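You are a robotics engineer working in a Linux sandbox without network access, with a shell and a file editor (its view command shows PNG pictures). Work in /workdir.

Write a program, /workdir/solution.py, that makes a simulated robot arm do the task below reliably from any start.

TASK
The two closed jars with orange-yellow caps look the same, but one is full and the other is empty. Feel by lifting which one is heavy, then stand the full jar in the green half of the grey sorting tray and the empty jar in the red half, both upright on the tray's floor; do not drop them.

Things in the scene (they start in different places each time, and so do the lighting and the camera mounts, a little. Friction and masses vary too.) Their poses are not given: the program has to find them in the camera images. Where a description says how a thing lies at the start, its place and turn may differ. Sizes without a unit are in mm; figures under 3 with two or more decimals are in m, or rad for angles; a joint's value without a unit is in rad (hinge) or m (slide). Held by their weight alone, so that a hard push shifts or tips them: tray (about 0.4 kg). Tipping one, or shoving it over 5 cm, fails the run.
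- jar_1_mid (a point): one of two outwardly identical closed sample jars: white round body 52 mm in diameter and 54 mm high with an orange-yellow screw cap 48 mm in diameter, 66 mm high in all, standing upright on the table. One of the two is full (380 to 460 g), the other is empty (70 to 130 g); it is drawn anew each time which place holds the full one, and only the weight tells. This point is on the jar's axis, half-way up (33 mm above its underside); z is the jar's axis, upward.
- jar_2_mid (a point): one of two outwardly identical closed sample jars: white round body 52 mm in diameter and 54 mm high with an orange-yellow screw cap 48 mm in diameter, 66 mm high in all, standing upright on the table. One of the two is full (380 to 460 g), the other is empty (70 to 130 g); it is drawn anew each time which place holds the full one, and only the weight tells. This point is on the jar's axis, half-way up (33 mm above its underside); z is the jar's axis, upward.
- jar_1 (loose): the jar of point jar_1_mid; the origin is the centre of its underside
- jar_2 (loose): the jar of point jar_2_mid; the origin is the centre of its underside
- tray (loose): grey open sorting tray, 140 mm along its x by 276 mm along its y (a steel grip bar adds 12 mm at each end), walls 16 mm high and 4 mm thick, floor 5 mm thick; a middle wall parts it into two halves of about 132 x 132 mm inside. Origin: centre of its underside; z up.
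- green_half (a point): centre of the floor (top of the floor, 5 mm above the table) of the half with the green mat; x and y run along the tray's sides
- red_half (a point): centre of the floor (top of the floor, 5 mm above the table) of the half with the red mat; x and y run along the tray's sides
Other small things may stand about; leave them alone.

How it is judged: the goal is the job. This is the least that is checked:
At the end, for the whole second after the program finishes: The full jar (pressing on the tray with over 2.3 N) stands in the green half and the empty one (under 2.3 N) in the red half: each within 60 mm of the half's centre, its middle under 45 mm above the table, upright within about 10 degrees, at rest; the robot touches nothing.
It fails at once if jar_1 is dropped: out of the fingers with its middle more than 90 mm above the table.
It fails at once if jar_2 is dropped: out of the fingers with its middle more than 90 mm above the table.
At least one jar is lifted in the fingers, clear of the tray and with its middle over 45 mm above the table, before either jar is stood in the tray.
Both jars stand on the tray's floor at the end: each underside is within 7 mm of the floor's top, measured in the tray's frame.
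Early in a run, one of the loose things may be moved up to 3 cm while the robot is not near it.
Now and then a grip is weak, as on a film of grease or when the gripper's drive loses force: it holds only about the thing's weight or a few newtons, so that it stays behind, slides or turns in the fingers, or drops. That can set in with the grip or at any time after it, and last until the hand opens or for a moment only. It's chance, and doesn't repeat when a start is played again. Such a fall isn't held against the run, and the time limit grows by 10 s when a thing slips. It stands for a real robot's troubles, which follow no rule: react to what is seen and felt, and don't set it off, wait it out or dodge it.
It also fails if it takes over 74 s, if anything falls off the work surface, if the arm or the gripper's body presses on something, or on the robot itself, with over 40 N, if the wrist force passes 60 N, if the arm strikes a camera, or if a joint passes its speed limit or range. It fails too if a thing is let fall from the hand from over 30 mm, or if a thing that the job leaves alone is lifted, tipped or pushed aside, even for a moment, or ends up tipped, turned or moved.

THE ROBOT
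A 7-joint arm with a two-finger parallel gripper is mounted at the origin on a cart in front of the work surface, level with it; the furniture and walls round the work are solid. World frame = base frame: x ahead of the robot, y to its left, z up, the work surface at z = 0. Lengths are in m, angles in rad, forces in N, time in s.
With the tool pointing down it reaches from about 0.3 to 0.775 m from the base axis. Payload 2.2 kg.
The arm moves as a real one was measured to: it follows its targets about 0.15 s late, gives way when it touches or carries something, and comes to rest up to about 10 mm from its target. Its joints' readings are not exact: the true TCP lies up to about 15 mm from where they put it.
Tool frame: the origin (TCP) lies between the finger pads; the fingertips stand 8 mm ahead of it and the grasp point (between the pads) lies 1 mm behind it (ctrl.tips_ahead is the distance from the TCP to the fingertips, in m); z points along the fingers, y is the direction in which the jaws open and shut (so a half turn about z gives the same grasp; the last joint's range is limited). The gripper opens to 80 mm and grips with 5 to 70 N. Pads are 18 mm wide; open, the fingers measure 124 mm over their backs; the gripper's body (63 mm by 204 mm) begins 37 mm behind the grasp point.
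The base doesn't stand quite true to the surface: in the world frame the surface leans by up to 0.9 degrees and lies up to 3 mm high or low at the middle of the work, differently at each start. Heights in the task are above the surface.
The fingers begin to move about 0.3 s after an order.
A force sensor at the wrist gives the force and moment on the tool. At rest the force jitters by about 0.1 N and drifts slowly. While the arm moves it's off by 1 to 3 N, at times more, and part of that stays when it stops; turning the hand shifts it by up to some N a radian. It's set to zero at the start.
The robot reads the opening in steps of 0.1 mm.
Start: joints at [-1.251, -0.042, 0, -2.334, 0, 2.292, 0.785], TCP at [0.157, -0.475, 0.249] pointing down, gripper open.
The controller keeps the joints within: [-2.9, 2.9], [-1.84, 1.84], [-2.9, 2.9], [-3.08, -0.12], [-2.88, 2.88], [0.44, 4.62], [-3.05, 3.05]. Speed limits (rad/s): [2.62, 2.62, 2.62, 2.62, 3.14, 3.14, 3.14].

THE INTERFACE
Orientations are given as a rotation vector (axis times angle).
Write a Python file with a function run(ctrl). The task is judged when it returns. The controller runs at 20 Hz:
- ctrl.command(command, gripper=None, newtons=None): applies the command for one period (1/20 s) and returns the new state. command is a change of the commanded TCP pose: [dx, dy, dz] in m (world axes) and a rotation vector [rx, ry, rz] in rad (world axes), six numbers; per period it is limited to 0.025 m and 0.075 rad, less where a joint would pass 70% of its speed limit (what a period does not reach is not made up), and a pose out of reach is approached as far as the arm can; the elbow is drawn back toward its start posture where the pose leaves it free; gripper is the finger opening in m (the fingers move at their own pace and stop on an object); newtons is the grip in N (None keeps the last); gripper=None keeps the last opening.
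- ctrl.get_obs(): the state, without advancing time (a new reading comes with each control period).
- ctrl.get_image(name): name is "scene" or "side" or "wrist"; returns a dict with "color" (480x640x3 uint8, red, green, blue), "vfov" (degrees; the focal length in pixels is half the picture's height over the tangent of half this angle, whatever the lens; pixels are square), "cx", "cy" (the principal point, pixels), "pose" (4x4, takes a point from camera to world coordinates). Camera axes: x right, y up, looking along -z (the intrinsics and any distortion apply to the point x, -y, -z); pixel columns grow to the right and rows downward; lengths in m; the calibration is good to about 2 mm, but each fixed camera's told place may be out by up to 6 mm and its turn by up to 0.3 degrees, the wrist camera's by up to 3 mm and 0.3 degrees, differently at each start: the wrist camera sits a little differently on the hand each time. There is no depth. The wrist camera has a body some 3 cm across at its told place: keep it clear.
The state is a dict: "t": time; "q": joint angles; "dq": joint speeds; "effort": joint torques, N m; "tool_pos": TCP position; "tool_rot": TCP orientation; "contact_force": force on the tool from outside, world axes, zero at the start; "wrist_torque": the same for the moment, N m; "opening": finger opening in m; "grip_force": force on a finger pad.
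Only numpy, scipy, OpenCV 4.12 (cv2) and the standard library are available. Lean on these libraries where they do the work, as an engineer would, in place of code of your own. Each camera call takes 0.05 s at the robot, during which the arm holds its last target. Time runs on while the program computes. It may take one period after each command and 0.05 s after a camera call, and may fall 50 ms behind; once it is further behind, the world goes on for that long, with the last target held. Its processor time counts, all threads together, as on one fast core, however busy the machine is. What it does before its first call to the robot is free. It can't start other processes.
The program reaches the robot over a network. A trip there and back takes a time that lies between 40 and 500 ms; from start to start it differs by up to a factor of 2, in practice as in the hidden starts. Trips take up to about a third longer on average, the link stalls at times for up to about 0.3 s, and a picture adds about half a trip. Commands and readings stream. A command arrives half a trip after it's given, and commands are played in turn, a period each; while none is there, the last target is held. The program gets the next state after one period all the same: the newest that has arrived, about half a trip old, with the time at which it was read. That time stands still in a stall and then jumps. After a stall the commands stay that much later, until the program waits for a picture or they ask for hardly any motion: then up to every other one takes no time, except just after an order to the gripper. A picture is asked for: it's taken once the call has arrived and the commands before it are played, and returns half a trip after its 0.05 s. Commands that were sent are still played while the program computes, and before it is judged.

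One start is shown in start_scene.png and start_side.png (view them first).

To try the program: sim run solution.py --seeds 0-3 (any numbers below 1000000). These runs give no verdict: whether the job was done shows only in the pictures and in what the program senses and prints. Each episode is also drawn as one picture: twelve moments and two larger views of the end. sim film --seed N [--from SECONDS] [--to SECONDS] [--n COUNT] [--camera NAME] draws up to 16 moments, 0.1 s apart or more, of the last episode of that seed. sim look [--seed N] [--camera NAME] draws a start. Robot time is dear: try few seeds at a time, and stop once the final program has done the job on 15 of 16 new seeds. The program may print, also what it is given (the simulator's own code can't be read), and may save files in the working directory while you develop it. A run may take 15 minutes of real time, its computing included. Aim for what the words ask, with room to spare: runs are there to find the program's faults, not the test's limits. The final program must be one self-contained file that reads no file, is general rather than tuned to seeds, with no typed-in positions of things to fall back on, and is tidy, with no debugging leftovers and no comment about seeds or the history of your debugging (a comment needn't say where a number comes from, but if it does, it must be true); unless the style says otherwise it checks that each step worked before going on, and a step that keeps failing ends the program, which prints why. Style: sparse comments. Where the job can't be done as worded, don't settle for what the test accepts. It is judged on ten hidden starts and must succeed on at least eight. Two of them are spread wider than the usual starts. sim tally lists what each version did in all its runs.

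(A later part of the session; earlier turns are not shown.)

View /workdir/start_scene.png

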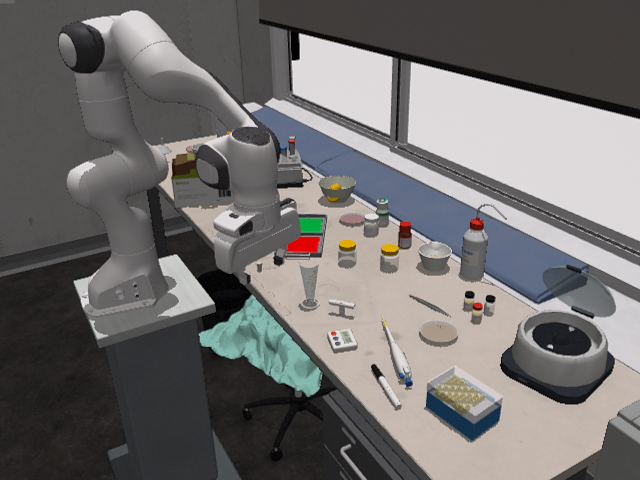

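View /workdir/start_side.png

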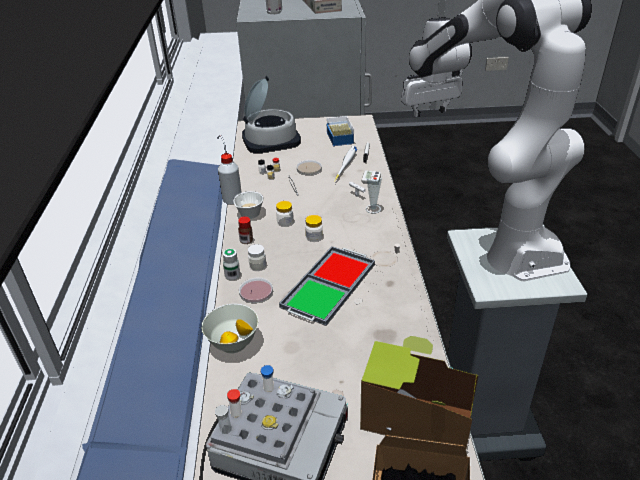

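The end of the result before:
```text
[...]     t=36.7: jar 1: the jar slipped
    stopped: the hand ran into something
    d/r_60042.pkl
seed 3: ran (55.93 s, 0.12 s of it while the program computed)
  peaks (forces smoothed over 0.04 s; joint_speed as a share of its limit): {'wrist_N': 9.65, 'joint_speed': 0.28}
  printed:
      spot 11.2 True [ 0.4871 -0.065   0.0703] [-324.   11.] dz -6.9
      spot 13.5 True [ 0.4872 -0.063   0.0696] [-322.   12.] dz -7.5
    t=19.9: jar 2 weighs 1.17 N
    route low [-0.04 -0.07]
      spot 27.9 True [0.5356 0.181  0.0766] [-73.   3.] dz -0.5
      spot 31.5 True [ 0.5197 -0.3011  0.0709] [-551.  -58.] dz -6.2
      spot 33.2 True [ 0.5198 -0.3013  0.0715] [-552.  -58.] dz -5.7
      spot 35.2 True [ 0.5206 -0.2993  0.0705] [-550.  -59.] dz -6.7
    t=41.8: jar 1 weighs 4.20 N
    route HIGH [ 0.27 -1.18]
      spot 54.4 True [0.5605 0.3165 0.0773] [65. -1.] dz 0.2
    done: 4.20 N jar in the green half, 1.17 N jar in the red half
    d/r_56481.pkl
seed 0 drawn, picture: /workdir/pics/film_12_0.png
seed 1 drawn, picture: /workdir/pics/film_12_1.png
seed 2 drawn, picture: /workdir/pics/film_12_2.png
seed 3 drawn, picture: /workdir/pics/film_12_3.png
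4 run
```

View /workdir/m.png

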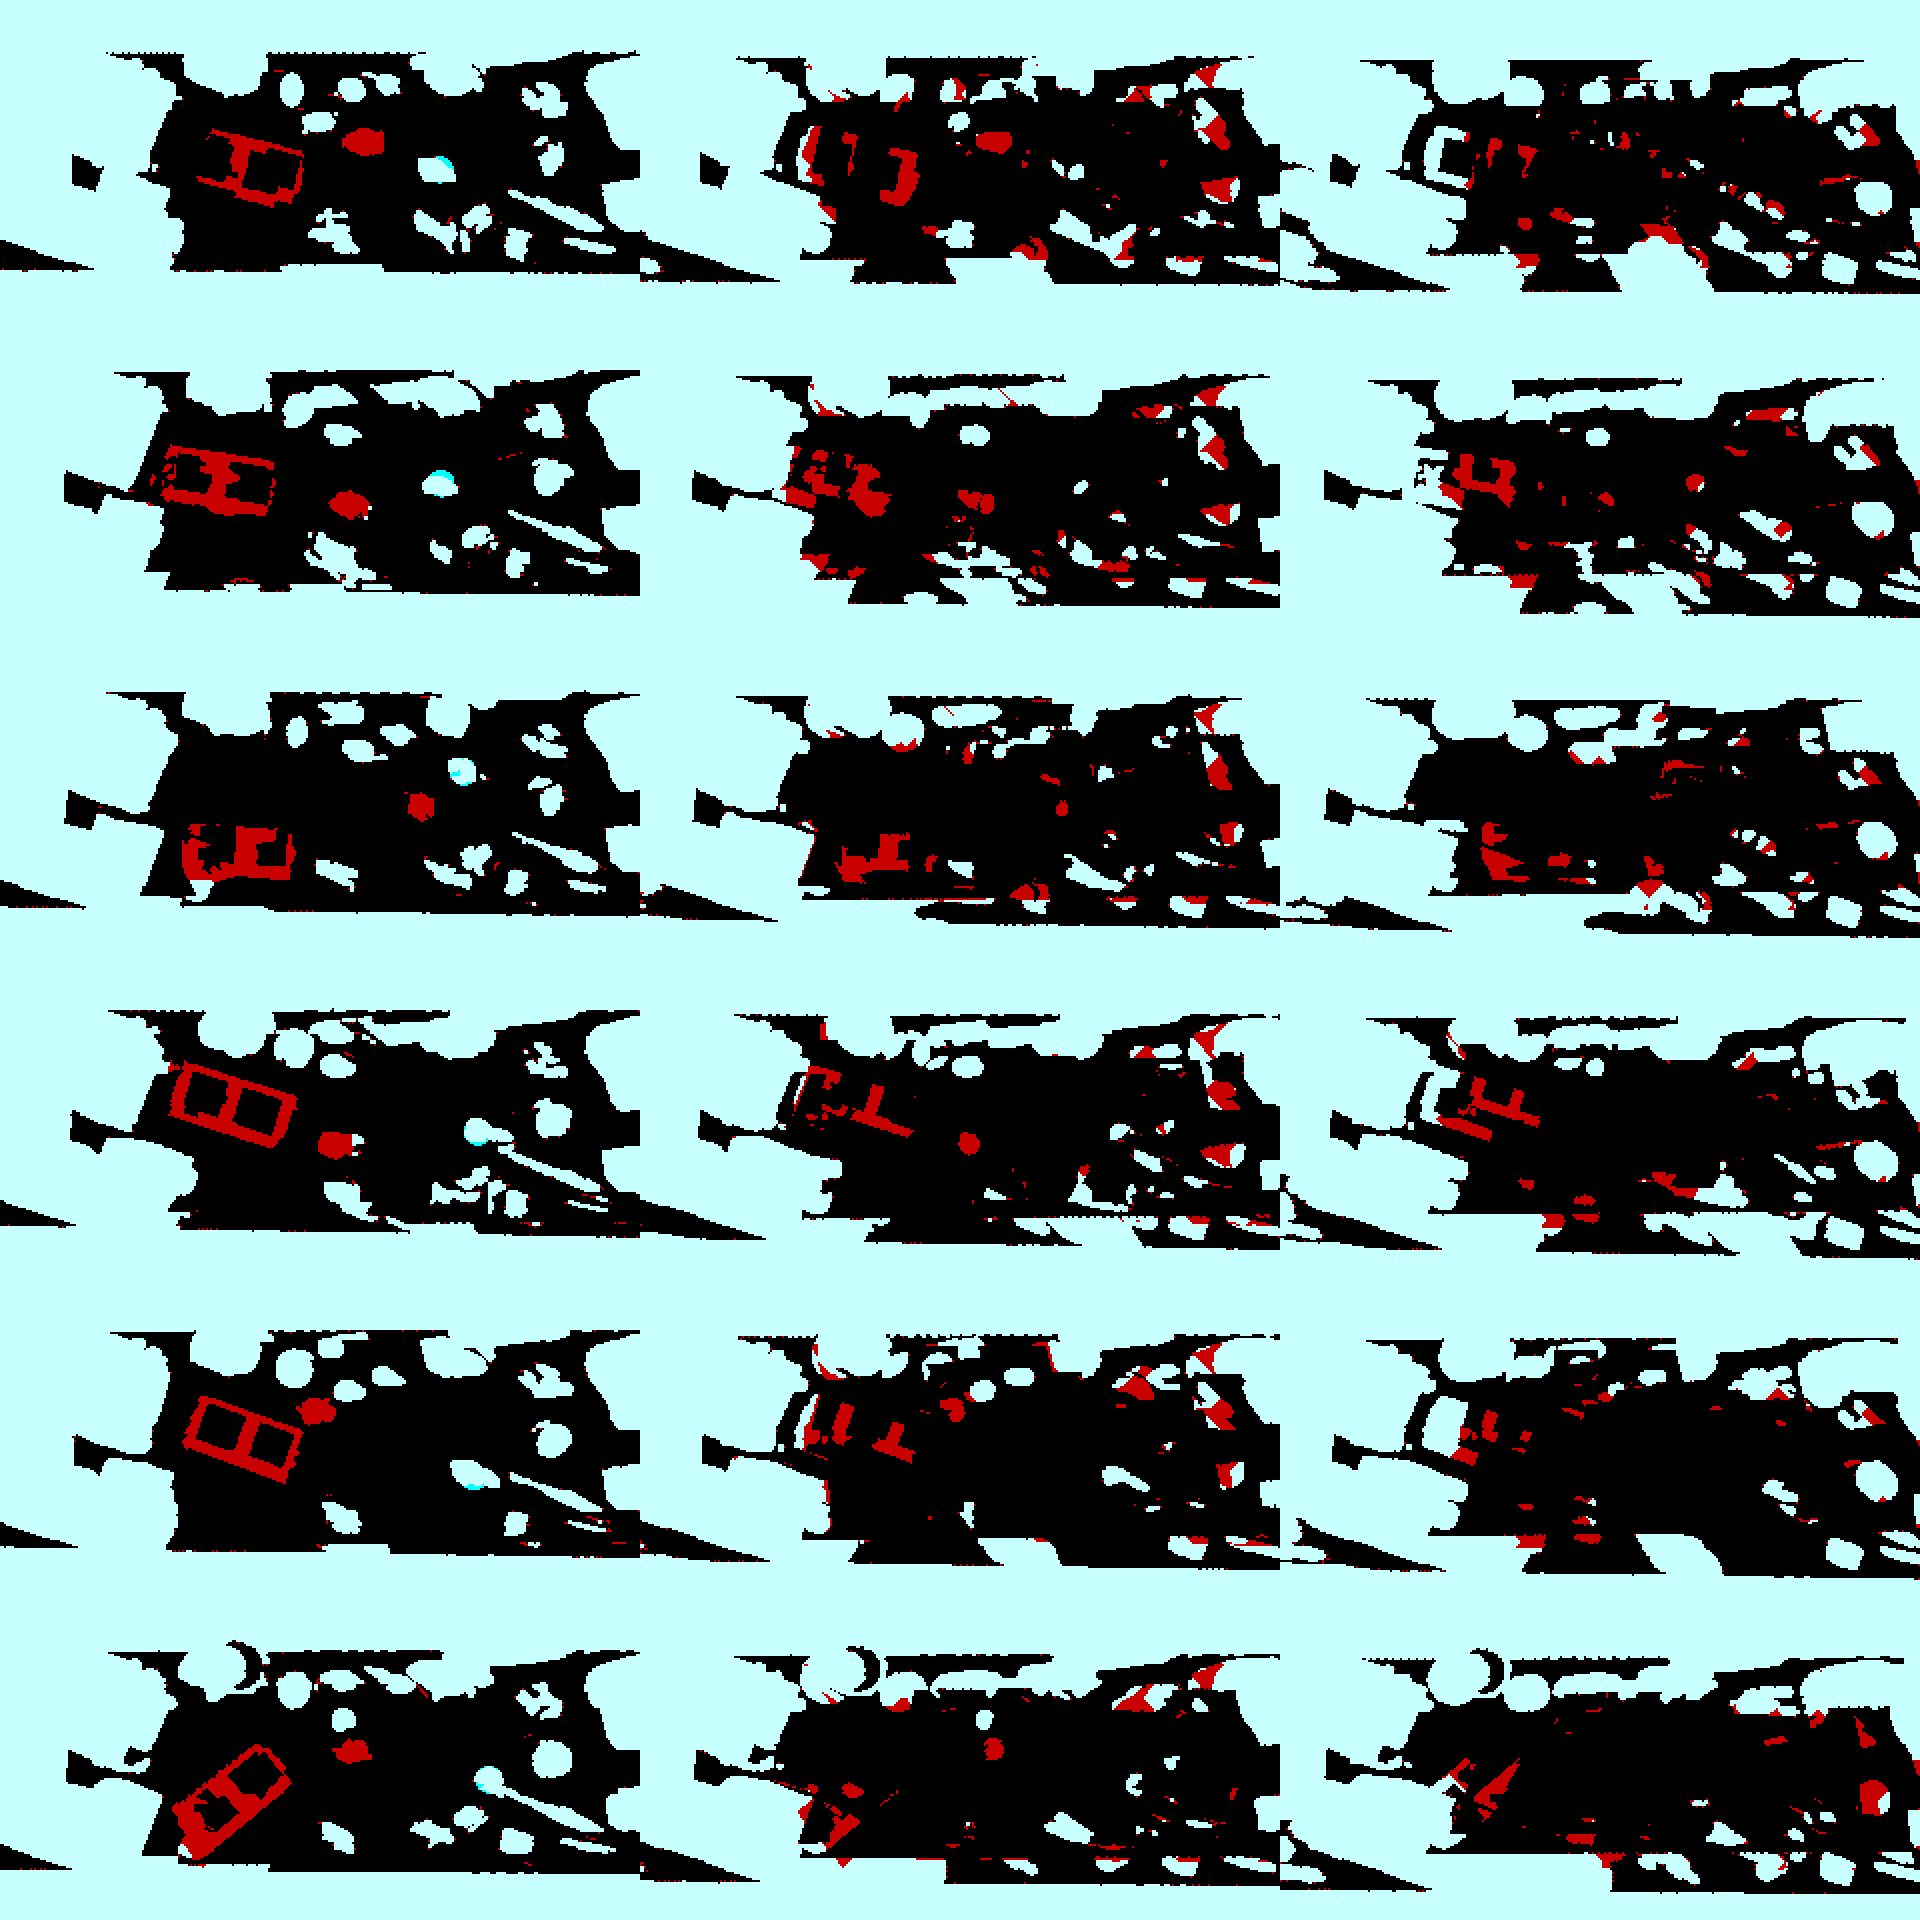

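```bash
cd /workdir; cat > lg.py <<'E'
import pickle,sys,numpy as np
np.set_printoptions(precision=1,suppress=True,linewidth=200)
D,L,R=pickle.load(open(f'd/r_{sys.argv[1]}.pkl','rb')); a,b,k=map(float,sys.argv[2:5])
p=np.array(D[0][2]['tool_pos'])
for i,(c,kw,o,n) in enumerate(L):
    p=p+c[:3]
    if a<o['t']<b and (i%k==0 or kw): print(f"{o['t']:.2f} {n[:10]:10s}",p*1e3,o['tool_pos']*1e3,o['contact_force'],f"{o['opening']*1e3:.1f} {o['grip_force']:.1f} {abs(o['dq']).max():.3f}",kw or '')
E
python3 lg.py 60042 32 42 2; echo; python3 lg.py 56481 10 29 3
```

View /workdir/pics/film_12_2.png

```text
32.08 move       [ 521.7 -392.7  105. ] [ 516.3 -390.   123.8] [ 0.1 -0.  -1.1] 80.0 0.0 0.316 
32.15 wait_until [ 521.7 -392.7  105. ] [ 516.7 -389.7  112.3] [-0.6  0.6 -0.5] 80.0 0.0 0.247 
32.27 wait_until [ 521.7 -392.7  105. ] [ 517.2 -389.6  102.5] [-0.2  0.4 -0.9] 80.0 0.0 0.081 
32.38 wait_until [ 521.7 -392.7  105. ] [ 518.  -390.2  102.7] [-0.3  0.9  0.1] 80.0 0.0 0.032 
32.47 wait_until [ 521.7 -392.7  105. ] [ 519.  -391.   103.8] [-0.5  0.2  0.1] 80.0 0.0 0.021 
32.78 move       [ 521.7 -392.7  104.8] [ 519.3 -391.1  104.1] [-0.4  0.2  0. ] 80.0 0.0 0.006 
32.89 move       [ 521.7 -392.5  103.9] [ 519.4 -391.   104.1] [-0.6  0.2  0.2] 80.0 0.0 0.002 
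32.99 move       [ 521.9 -392.2  101.7] [ 519.4 -391.   104.1] [-0.6  0.2  0.2] 80.0 0.0 0.004 
33.08 move       [ 522.  -391.8   98.1] [ 519.5 -390.9  104.1] [-0.7  0.1  0.1] 80.0 0.0 0.010 
33.18 move       [ 522.1 -391.4   92.8] [ 519.7 -390.6  104. ] [-0.5  0.2  0.3] 80.0 0.0 0.012 
33.28 move       [ 522.3 -391.1   85.9] [ 519.6 -390.   102.7] [-0.3  0.4 -0.1] 80.0 0.0 0.040 
33.39 move       [ 522.4 -390.9   77.6] [ 519.2 -389.1   98.2] [-0.4  0.7  0.5] 80.0 0.0 0.097 
33.49 move       [ 522.4 -390.7   68.7] [ 518.9 -388.4   91.3] [-0.1  0.   1.2] 80.0 0.0 0.140 
33.59 move       [ 522.5 -390.6   60.1] [ 518.5 -387.8   82.7] [-0.7  0.7 -0.4] 80.0 0.0 0.159 
33.68 move       [ 522.5 -390.6   53.1] [ 518.1 -387.3   74.5] [-1.2  0.2 -0.4] 80.0 0.0 0.162 
33.79 move       [ 522.5 -390.6   49.1] [ 517.5 -386.7   64.9] [-1.4  0.2  0. ] 80.0 0.0 0.157 
33.89 wait_until [ 522.5 -390.6   48.5] [ 516.9 -386.3   57.1] [-1.6 -0.1  0. ] 80.0 0.0 0.133 
33.99 wait_until [ 522.5 -390.6   48.5] [ 516.8 -386.1   51.5] [-0.4 -0.2 -0.8] 80.0 0.0 0.083 
34.09 wait_until [ 522.5 -390.6   48.5] [ 517.3 -386.4   49.4] [-0.1  0.6  0. ] 80.0 0.0 0.025 
34.17 wait_until [ 522.5 -390.6   48.5] [ 517.9 -386.9   49.9] [-0.2  0.4  0.3] 80.0 0.0 0.028 
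34.27 settle     [ 523.  -391.8   47.9] [ 518.5 -387.3   50.5] [0.2 0.2 0.1] 80.0 0.0 0.011 
34.38 settle     [ 523.9 -394.1   46.5] [ 518.7 -387.4   50.6] [-0.4  0.2  0.1] 80.0 0.0 0.004 
34.47 wait_until [ 523.9 -394.1   46.5] [ 518.6 -387.5   50.7] [-0.2  0.6 -0.1] 80.0 0.0 0.008 
34.58 wait_until [ 523.9 -394.1   46.5] [ 518.7 -389.1   50.7] [-0.7  0.7  0.1] 80.0 0.0 0.051 
34.69 wait_until [ 523.9 -394.1   46.5] [ 518.9 -390.9   50.1] [-0.3  0.3 -0.6] 80.0 0.0 0.033 
34.78 wait_until [ 523.9 -394.1   46.5] [ 519.1 -391.3   49.4] [-0.3 -0.2  0.1] 80.0 0.0 0.017 
34.89 force      [ 523.9 -394.1   46.5] [ 519.5 -391.    49.1] [-0.5  0.3  0.2] 80.0 0.0 0.006 
34.99 force      [ 523.9 -394.1   46.5] [ 519.8 -390.8   49.2] [-0.6  0.6  0.2] 80.0 0.0 0.005 
35.08 force      [ 523.9 -394.1   46.5] [ 519.9 -390.9   49.3] [-0.5  0.2 -0.1] 80.0 0.0 0.004 
35.18 force      [ 523.9 -394.1   46.5] [ 519.8 -390.9   49.3] [-0.5  0.4 -0.2] 80.0 0.0 0.006 
35.24 close_hand [ 523.9 -394.1   46.5] [ 519.8 -391.    49.3] [-0.4  0.2 -0. ] 80.0 0.0 0.006 {'gripper': 0.0, 'newtons': 45.0}
35.27 wait_until [ 523.9 -394.1   46.5] [ 519.8 -391.    49.3] [-0.4  0.2  0.1] 80.0 0.0 0.005 
35.39 wait_until [ 523.9 -394.1   46.5] [ 519.8 -390.9   49.3] [-0.5  0.4  0. ] 80.0 0.0 0.005 
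35.49 wait_until [ 523.9 -394.1   46.5] [ 519.9 -390.9   49.3] [-0.3  0.2  0. ] 80.0 0.0 0.003 
35.58 wait_until [ 523.9 -394.1   46.5] [ 519.9 -390.9   49.3] [-0.4  0.3  0. ] 80.0 0.0 0.003 
35.69 wait_until [ 523.9 -394.1   46.5] [ 519.9 -390.9   49.3] [-0.3  0.3 -0.1] 73.0 0.0 0.003 
35.79 wait_until [ 523.9 -394.1   46.5] [ 519.9 -390.9   49.3] [-0.3  0.2 -0. ] 63.4 0.0 0.003 
35.89 wait_until [ 523.9 -394.1   46.5] [ 519.9 -390.8   49.2] [-0.2  0.3 -0. ] 53.6 0.0 0.004 
35.99 force      [ 523.9 -394.1   46.5] [ 519.9 -390.9   49.2] [-0.6  0.6  0.3] 50.2 45.0 0.003 
36.08 force      [ 523.9 -394.1   46.5] [ 520.  -390.9   49.3] [-0.8  0.6  0.4] 50.2 45.0 0.003 
36.19 move       [ 523.9 -394.1   48.1] [ 520.  -390.9   49.3] [-1.   0.8  0.6] 50.8 12.9 0.003 
36.29 move       [ 523.9 -394.1   52.2] [ 520.  -390.9   49.3] [-1.1  0.7  0.5] 50.8 12.7 0.002 
36.39 move       [ 523.9 -394.1   57.9] [ 520.  -390.9   49.3] [-0.8  0.8 -1. ] 50.8 12.7 0.003 
36.48 move       [ 523.9 -394.1   64.5] [ 520.4 -391.2   49.7] [-1.4  0.4 -1.1] 50.8 12.7 0.025 
36.58 move       [ 523.9 -394.1   71.1] [ 522.2 -392.5   51.5] [-0.6  1.  -1.2] 50.7 12.7 0.061 
36.69 move       [ 523.9 -394.1   76.9] [ 524.8 -394.4   55.5] [-1.4  0.7 -1.1] 50.0 12.7 0.064 
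36.77 force      [ 523.9 -394.1   79.2] [ 527. -396.   62.] [-0.4  0.7 -0.9] 46.8 12.6 0.135 
36.88 force      [ 523.9 -394.1   79.2] [ 528.3 -396.9   69.5] [-0.1  0.2 -0.5] 46.3 12.7 0.114 
36.99 touch_down [ 523.9 -394.1   78. ] [ 528.7 -397.1   75.3] [-0.6  1.1  0.3] 45.5 12.7 0.064 
37.09 touch_down [ 523.9 -394.1   75.5] [ 528.8 -397.3   77.8] [-1.4  1.4  5.2] 31.5 4.0 0.045 
37.19 wait_until [ 523.9 -394.1   75.5] [ 528.3 -397.1   78.6] [ 0.2 -0.5 -0.1] 11.5 0.0 0.047 
37.28 wait_until [ 523.9 -394.1   75.5] [ 527.3 -396.3   77.5] [ 0.6 -0.1  2.6] 1.8 1.1 0.012 
37.38 wait_until [ 523.9 -394.1   75.5] [ 527.3 -396.2   77.5] [ 0.9 -0.1  3. ] 0.4 1.4 0.003 
37.48 open_hand  [ 523.9 -394.1   75.5] [ 527.3 -396.2   77.5] [ 0.7 -0.4  3. ] 0.4 1.4 0.002 {'gripper': 0.08}
37.58 wait_until [ 523.9 -394.1   75.5] [ 527.3 -396.2   77.5] [ 0.8 -0.3  3.1] 0.4 1.5 0.002 
37.59 wait_until [ 523.9 -394.1   75.5] [ 527.3 -396.2   77.5] [ 0.8 -0.4  3.2] 0.4 1.5 0.001 
37.59 wait_until [ 523.9 -394.1   75.5] [ 527.3 -396.2   77.5] [ 0.8 -0.4  3.2] 0.4 1.5 0.001 
37.88 wait_until [ 523.9 -394.1   75.5] [ 527.4 -396.1   77.5] [-2.1  1.3  6.9] 2.6 3.4 0.007 
37.99 wait_until [ 523.9 -394.1   75.5] [ 527.3 -396.1   77.5] [-1.7  1.1  4.8] 12.1 2.3 0.004 
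38.08 wait_until [ 523.9 -394.1   75.5] [ 527.2 -396.2   77.4] [-1.6  1.1  4.5] 21.1 2.2 0.002 
38.18 wait_until [ 523.9 -394.1   75.5] [ 527.1 -396.1   77.3] [-1.5  1.1  4.2] 31.1 2.1 0.003 
38.28 wait_until [ 523.9 -394.1   75.5] [ 527.  -396.1   77.2] [-1.8  0.8  3.9] 41.1 2.0 0.002 
38.38 wait_until [ 523.9 -394.1   75.5] [ 527.  -396.    77.2] [-1.6  1.1  4.1] 51.1 1.9 0.003 
38.48 wait_until [ 523.9 -394.1   75.5] [ 527.  -396.    77.2] [-5.2  3.  10.4] 60.3 6.0 0.024 
38.58 wait_until [ 523.9 -394.1   75.5] [ 526.2 -396.    77.1] [-3.8  2.2  9.6] 71.1 5.0 0.018 
38.69 move       [ 523.9 -394.1   76.8] [ 526.3 -396.    77.5] [-0.3  0.1 -0.3] 78.8 0.0 0.025 
38.78 move       [ 523.9 -394.1   86.8] [ 526.1 -395.6   77.1] [-1.8  0.8  4.4] 79.8 2.1 0.008 
38.89 move       [ 523.9 -394.1  104. ] [ 526.2 -395.6   77.2] [-1.6  0.9  2.7] 79.9 1.4 0.003 
38.99 move       [ 523.9 -394.1  125.5] [ 526.6 -395.8   78.4] [-0.7  0.4 -1.5] 80.0 0.0 0.050 
39.09 move       [ 523.9 -394.1  148.4] [ 528.8 -396.9   86.8] [ 0.1  0.7 -2.9] 80.0 0.0 0.220 

10.07 move       [515.2 115.9 285.9] [533.7 184.1 312.4] [ 1.3  2.5 -0.4] 80.5 0.0 0.568 
10.22 move       [507.9  69.  264.2] [527.9 141.5 294.4] [-0.1  0.  -0.1] 80.5 0.0 0.656 
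10.37 move       [500.8  23.9 243.3] [519.2  92.7 272.8] [-2.3  1.3 -0.9] 80.5 0.0 0.610 
10.52 move       [494.6 -16.  224.8] [509.6  45.1 250.9] [-1.6  0.3 -0.2] 80.5 0.0 0.537 
10.67 move       [489.7 -47.  210.5] [500.4   1.6 231. ] [-0.9 -0.4 -1.8] 80.5 0.0 0.504 
10.81 move       [486.8 -65.7 201.8] [491.8 -32.9 217.3] [-0.9  0.8 -1.4] 80.5 0.0 0.421 
10.96 wait_until [486.2 -69.6 200. ] [484.8 -58.8 207.9] [-1.1 -0.8 -0.2] 80.5 0.0 0.288 
11.08 wait_until [486.2 -69.6 200. ] [482.3 -70.  202.7] [-0.6 -0.4 -1.5] 80.5 0.0 0.128 
11.51 move       [486.2 -69.5 198.8] [483.  -71.2 201. ] [-0.4  0.1 -0.5] 80.5 0.0 0.006 
11.66 move       [486.4 -68.8 183.4] [483.  -71.1 201. ] [-0.4 -0.1 -0.3] 80.5 0.0 0.002 
11.82 move       [486.6 -67.5 157.4] [482.4 -70.2 196.6] [-0.5 -0.2 -0.3] 80.5 0.0 0.197 
11.94 move       [486.9 -66.2 129.9] [480.8 -68.6 181.5] [0.5 1.1 0.5] 80.5 0.0 0.413 
12.11 move       [487.  -65.3 109.9] [479.6 -66.7 149.4] [-0.5 -0.2  0.5] 80.5 0.0 0.499 
12.27 wait_until [487.1 -65.  105.3] [480.1 -65.6 119.9] [-0.7  0.4 -0.3] 80.5 0.0 0.393 
12.42 wait_until [487.1 -65.  105.3] [480.4 -65.2 104. ] [-0.1  0.4 -1.7] 80.5 0.0 0.137 
12.56 wait_until [487.1 -65.  105.3] [482.4 -65.5 103.3] [ 0.2  0.  -0.1] 80.5 0.0 0.037 
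12.71 wait_until [487.1 -65.  105.3] [484.  -65.8 104.3] [-0.2  0.  -0.3] 80.5 0.0 0.021 
12.86 settle     [488.  -64.8 105.6] [484.  -65.7 104.3] [-0.3 -0.1 -0.4] 80.5 0.0 0.021 
12.99 wait_until [489.9 -64.4 106.2] [484.  -65.6 104.3] [-0.3 -0.  -0.3] 80.5 0.0 0.020 
13.16 wait_until [489.9 -64.4 106.2] [485.3 -65.1 104.7] [-0.3  0.1 -0.5] 80.5 0.0 0.119 
13.31 wait_until [489.9 -64.4 106.2] [486.2 -65.2 105.1] [-0.5 -0.1 -0.2] 80.5 0.0 0.036 
13.46 wait_until [489.9 -64.4 106.2] [486.3 -65.2 105.1] [-0.1 -0.1 -0.3] 80.5 0.0 0.020 
13.82 move       [489.9 -64.2 105.1] [486.3 -65.  105.1] [-0.3 -0.2 -0.3] 80.5 0.0 0.004 
13.98 move       [489.9 -63.7 101.4] [486.3 -64.9 105.1] [-0.5  0.1 -0.3] 80.5 0.0 0.010 
14.13 move       [490.  -63.2  94. ] [486.4 -64.5 105. ] [-0.6  0.2 -0.2] 80.5 0.0 0.016 
14.26 move       [490.  -62.7  83. ] [486.3 -64.  103.2] [-0.5  0.1 -0.1] 80.5 0.0 0.075 
14.43 move       [490.  -62.5  69.8] [485.5 -63.3  93.5] [0.2 0.8 0.1] 80.5 0.0 0.182 
14.57 move       [490.  -62.4  57.4] [484.5 -62.9  82.5] [-0.  -0.7  0. ] 80.5 0.0 0.221 
14.73 move       [490.  -62.4  50.1] [482.8 -62.5  67.4] [-0.8  0.6  0.4] 80.5 0.0 0.224 
14.88 wait_until [490.  -62.4  49.6] [482.4 -62.4  56. ] [-1.  -0.2 -0.1] 80.5 0.0 0.170 
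14.93 wait_until [490.  -62.4  49.6] [482.7 -62.5  53.5] [-1.  -0.3 -0.5] 80.5 0.0 0.135 
15.18 wait_until [490.  -62.4  49.6] [485.  -62.8  51. ] [-0.1 -0.   0.4] 80.5 0.0 0.012 
15.33 settle     [491.9 -62.5  47.4] [485.3 -62.8  51.2] [-0.2 -0.  -0.3] 80.5 0.0 0.004 
15.47 wait_until [491.9 -62.5  47.4] [485.3 -62.8  51.2] [-0.2  0.1 -0.2] 80.5 0.0 0.006 
15.62 wait_until [491.9 -62.5  47.4] [485.4 -62.7  51.2] [-0.2 -0.  -0.1] 80.5 0.0 0.011 
15.78 settle     [492.9 -62.6  45.9] [486.  -62.8  51. ] [ 0.1 -0.  -0.2] 80.5 0.0 0.015 
15.92 wait_until [493.3 -62.7  45.1] [486.2 -62.8  50.5] [-0.2 -0.1 -0.3] 80.5 0.0 0.010 
16.07 wait_until [493.3 -62.7  45.1] [486.3 -62.8  50.4] [-0.4 -0.  -0.4] 80.5 0.0 0.010 
16.23 force      [493.3 -62.7  45.1] [487.  -62.9  49.5] [ 0.1 -0.3  0.2] 80.5 0.0 0.037 
16.38 force      [493.3 -62.7  45.1] [487.5 -63.   48.1] [-0.3 -0.3 -0.1] 80.5 0.0 0.020 
16.52 force      [493.3 -62.7  45.1] [487.8 -63.   47.9] [-0.3 -0.2 -0.2] 80.5 0.0 0.006 
16.57 close_hand [493.3 -62.7  45.1] [487.8 -63.   47.9] [-0.2  0.   0. ] 80.5 0.0 0.005 {'gripper': 0.0, 'newtons': 45.0}
16.68 wait_until [493.3 -62.7  45.1] [487.9 -62.9  48. ] [-0.4 -0.1 -0.2] 80.5 0.0 0.008 
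16.81 wait_until [493.3 -62.7  45.1] [487.9 -62.9  48. ] [-0.4 -0.1 -0.2] 80.5 0.0 0.007 
16.98 wait_until [493.3 -62.7  45.1] [487.9 -62.9  48. ] [-0.4 -0.1 -0.1] 79.3 0.0 0.005 
17.12 wait_until [493.3 -62.7  45.1] [487.9 -62.9  48. ] [-0.3 -0.3 -0.2] 67.3 0.0 0.004 
17.28 wait_until [493.3 -62.7  45.1] [487.9 -62.8  48. ] [-0.4 -1.2 -0.5] 51.5 0.9 0.009 
17.43 force      [493.3 -62.7  45.1] [487.9 -62.8  48. ] [-0.5 -0.1 -0. ] 50.2 45.0 0.004 
17.57 move       [493.3 -62.7  46.7] [487.9 -62.8  48. ] [-0.4  0.1 -0. ] 50.2 45.0 0.005 
17.73 move       [493.3 -62.7  53.5] [487.9 -62.8  48. ] [-0.5  0.  -0.2] 50.2 45.0 0.002 
17.88 move       [493.3 -62.7  63.1] [488.4 -62.9  48.2] [-0.7  0.2 -1.5] 50.2 45.0 0.019 
18.02 move       [493.3 -62.7  72.8] [491.5 -63.2  50.2] [-0.2 -0.4 -1.4] 50.2 45.0 0.035 
18.18 move       [493.3 -62.7  79.6] [495.8 -63.7  56.8] [ 0.7 -1.1 -1.7] 50.2 45.0 0.127 
18.32 wait_until [493.3 -62.7  81.1] [499.2 -64.1  66.8] [ 0.6  0.7 -0.4] 50.2 45.0 0.154 
18.48 wait_until [493.3 -62.7  81.1] [499.4 -64.1  74.5] [ 0.1  0.4 -0.7] 50.2 45.0 0.089 
18.62 wait_until [493.3 -62.7  81.1] [498.1 -63.9  75.8] [-0.1  0.1 -1.1] 50.2 45.0 0.016 
18.78 settle     [483.5 -61.9  89.1] [497.2 -63.8  75.2] [-0.2  0.  -1.5] 50.2 45.0 0.002 
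18.92 wait_until [483.5 -61.9  89.1] [496.1 -63.6  75.3] [ 0.4 -0.1 -1.3] 50.2 45.0 0.152 
19.07 wait_until [483.5 -61.9  89.1] [491.  -62.8  79.5] [ 0.  -0.1 -1.1] 50.2 45.0 0.141 
19.23 wait_until [483.5 -61.9  89.1] [488.9 -62.5  83.5] [-0.5 -0.4 -1.2] 50.2 45.0 0.041 
19.38 force      [483.5 -61.9  89.1] [487.8 -62.3  83.3] [-0.2 -0.3 -1.4] 50.2 45.0 0.009 
19.52 force      [483.5 -61.9  89.1] [487.6 -62.3  83.2] [-0.1 -0.1 -1.2] 50.2 45.0 0.002 
19.68 force      [483.5 -61.9  89.1] [487.6 -62.3  83.2] [-0.1  0.  -1.2] 50.2 45.0 0.001 
19.82 force      [483.5 -61.9  89.1] [487.6 -62.3  83.2] [-0.2 -0.1 -1.3] 50.2 45.0 0.001 
20.37 move       [483.5 -61.2  89.1] [487.6 -62.3  83.2] [-0.1 -0.2 -1.1] 50.2 45.0 0.001 
20.52 move       [484.3 -51.7  89.2] [487.6 -62.3  83.2] [-0.2  0.1 -1.2] 50.2 45.0 0.002 
20.68 move       [485.8 -32.9  89.4] [487.9 -59.7  83.2] [-0.7 -1.4 -1.2] 50.2 45.0 0.085 
20.82 move       [488.1  -7.2  89.7] [489.1 -46.7  83.1] [-0.5 -1.5 -1.3] 50.2 45.0 0.224 
20.97 move       [491.2  22.4  90. ] [490.8 -23.5  83.2] [ 0.3  0.  -1.7] 50.2 45.0 0.366 
21.12 move       [494.9  53.4  90.3] [491.5   6.9  83.3] [ 0.1  0.4 -1.1] 50.2 45.0 0.428 
21.27 move       [499.3  83.5  90.6] [492.9  38.2  85.2] [ 0.5  1.3 -2.1] 50.2 45.0 0.459 
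21.42 move       [504.2 110.9  90.8] [495.   67.6  88.9] [-0.5  1.  -0.6] 50.2 45.0 0.424 
21.57 move       [509.5 134.3  91.1] [497.5  95.5  93. ] [-1.1  0.9 -0.1] 50.2 45.0 0.398 
21.71 move       [514.9 152.9  91.3] [501.1 119.9  94.3] [0.  0.9 0. ] 50.2 45.0 0.335 
21.87 move       [520.3 166.8  91.4] [506.6 142.2  93.7] [ 0.8 -0.2 -1. ] 50.2 45.0 0.250 
22.02 move       [525.3 176.2  91.5] [512.4 158.5  93.2] [-0.4  1.  -2. ] 50.2 45.0 0.232 
22.17 move       [529.6 182.   91.6] [517.9 170.4  93.1] [-0.1 -0.3 -2.2] 50.2 45.0 0.198 
22.32 move       [533.  185.   91.6] [522.9 178.3  93. ] [-0.8  0.6 -1.3] 50.2 45.0 0.157 
22.47 move       [534.9 186.3  91.6] [527.1 182.9  92.7] [-0.6  0.2 -0.6] 50.2 45.0 0.118 
22.62 wait_until [535.3 186.6  91.6] [530.2 185.1  92.4] [ 0.   0.1 -1. ] 50.2 45.0 0.073 
22.77 wait_until [535.3 186.6  91.6] [532.  185.7  92. ] [ 0.1  0.2 -1.3] 50.2 45.0 0.028 
22.93 wait_until [535.3 186.6  91.6] [532.3 185.6  91.8] [-0.   0.  -1.1] 50.2 45.0 0.018 
23.05 settle     [541.3 186.5  87.5] [532.3 185.5  91.8] [-0.1 -0.  -1.3] 50.2 45.0 0.019 
23.20 wait_until [541.3 186.5  87.5] [533.  185.3  91.5] [-0.2 -0.  -1. ] 50.2 45.0 0.098 
23.37 wait_until [541.3 186.5  87.5] [536.8 185.9  88.9] [ 0.6 -0.2 -1. ] 50.2 45.0 0.088 
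23.52 wait_until [541.3 186.5  87.5] [538.  186.5  86.9] [ 0.   0.3 -1.6] 50.2 45.0 0.025 
23.66 force      [541.3 186.5  87.5] [538.4 186.1  87. ] [ 0.   0.  -1.1] 50.2 45.0 0.013 
23.82 touch_down [541.3 186.5  86.2] [538.5 186.   87.1] [-0.1  0.3 -1.3] 50.2 45.0 0.013 
23.97 touch_down [541.3 186.5  82.5] [538.5 186.   87.1] [-0.1  0.1 -1.2] 50.2 45.0 0.013 
24.12 touch_down [541.3 186.5  78.7] [538.  185.7  85.7] [-0.2  0.6 -1. ] 50.2 45.0 0.034 
24.27 touch_down [541.3 186.5  75. ] [536.6 185.1  82. ] [-0.1  0.7 -1.3] 50.2 45.0 0.056 
24.43 touch_down [541.3 186.5  71.2] [535.9 184.7  77.9] [-0.5  0.1 -0.9] 50.2 45.0 0.056 
24.57 touch_down [541.3 186.5  67.5] [535.6 184.5  74.6] [-0.4  0.3 -0.9] 50.2 45.0 0.053 
24.72 touch_down [541.3 186.5  63.7] [535.1 184.3  71.2] [ 0.3 -0.3 -1.1] 50.2 45.0 0.052 
24.85 touch_down [541.3 186.5  60. ] [534.7 184.   68. ] [ 0.   0.1 -1.6] 50.2 45.0 0.055 
25.02 touch_down [541.3 186.5  56.2] [534.2 183.8  64.1] [-0.1  0.6 -0.9] 50.2 45.0 0.055 
25.18 touch_down [541.3 186.5  52.5] [534.1 183.7  60.3] [ 0.1  0.5 -1.3] 50.2 45.0 0.059 
25.31 touch_down [541.3 186.5  48.7] [534.1 183.7  56.9] [-0.2 -0.3 -0.8] 50.2 45.0 0.059 
25.48 touch_down [541.3 186.5  45. ] [534.8 183.8  54.8] [-0.2 -0.   1.3] 50.2 45.0 0.014 
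25.62 wait_until [541.3 186.5  42.5] [535.1 183.9  54.6] [-1.6 -0.5  6.3] 50.2 45.0 0.008 
25.77 wait_until [541.3 186.5  42.5] [535.3 184.   54.5] [-2.1 -0.5  9.1] 50.2 45.0 0.007 
25.92 open_hand  [541.3 186.5  42.5] [535.4 184.1  54.5] [-2.2 -0.5  9. ] 50.2 45.0 0.005 {'gripper': 0.08}
26.06 wait_until [541.3 186.5  42.5] [535.4 184.1  54.5] [-2.2 -0.8  9. ] 50.2 45.0 0.004 
26.21 wait_until [541.3 186.5  42.5] [535.4 184.1  54.5] [-2.2 -0.5  9.2] 50.2 45.0 0.003 
26.37 wait_until [541.3 186.5  42.5] [534.7 183.8  52.1] [ 0.4 -0.4 -0.1] 56.3 0.0 0.103 
26.52 wait_until [541.3 186.5  42.5] [534.  183.3  44.5] [-0.8 -0.1 -0.9] 71.7 0.0 0.072 
26.67 move       [541.3 186.5  43.9] [535.3 183.8  43.8] [-0.1 -0.1  0.1] 79.5 0.0 0.023 
26.82 move       [541.3 186.5  62.4] [536.2 184.1  44.4] [-0.2 -0.1 -0.2] 80.0 0.0 0.004 
26.98 move       [541.3 186.5  95.5] [538.9 185.1  46.7] [-0.5 -0.3 -1.6] 80.0 0.0 0.060 
27.12 move       [541.3 186.5 134.5] [546.3 187.6  62.8] [ 0.4 -0.5 -1.9] 80.0 0.0 0.355 
27.27 move       [541.3 186.5 170.5] [551.5 189.  103. ] [-1.6  2.4 -1.4] 80.0 0.0 0.610 
27.43 move       [541.3 186.5 194.9] [551.4 188.8 148.3] [ 0.2  0.9 -0.3] 80.0 0.0 0.576 
27.57 wait_until [541.3 186.5 200.3] [548.4 187.6 181.7] [ 0.4 -0.4 -1.2] 80.0 0.0 0.396 
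27.72 wait_until [541.3 186.5 200.3] [545.4 186.5 199.7] [-0.1 -0.8  2.4] 80.0 0.0 0.137 
27.87 wait_until [541.3 186.5 200.3] [543.9 185.9 200.3] [-0.1  0.  -0.4] 80.0 0.0 0.027 
28.21 move       [541.3 183.4 200.3] [543.1 185.7 199.5] [-0.1 -0.2 -0.1] 80.0 0.0 0.001 
28.37 move       [541.2 168.1 200.3] [543.2 185.3 199.5] [-0.5  0.5  0.2] 80.0 0.0 0.022 
28.52 move       [541.2 141.7 200.3] [544.1 178.5 198.1] [ 0.   2.3 -0.5] 80.0 0.0 0.137 
28.65 move       [541.1 106.4 200.3] [546.  161.5 195.3] [-0.2  0.3 -1.6] 80.0 0.0 0.356 
28.82 move       [541.   64.  200.3] [548.1 126.3 193.8] [-0.5  1.  -0.8] 80.0 0.0 0.543 
28.97 move       [540.8  16.6 200.3] [547.7  85.7 194.9] [ 0.5  0.1 -2. ] 80.0 0.0 0.690
```

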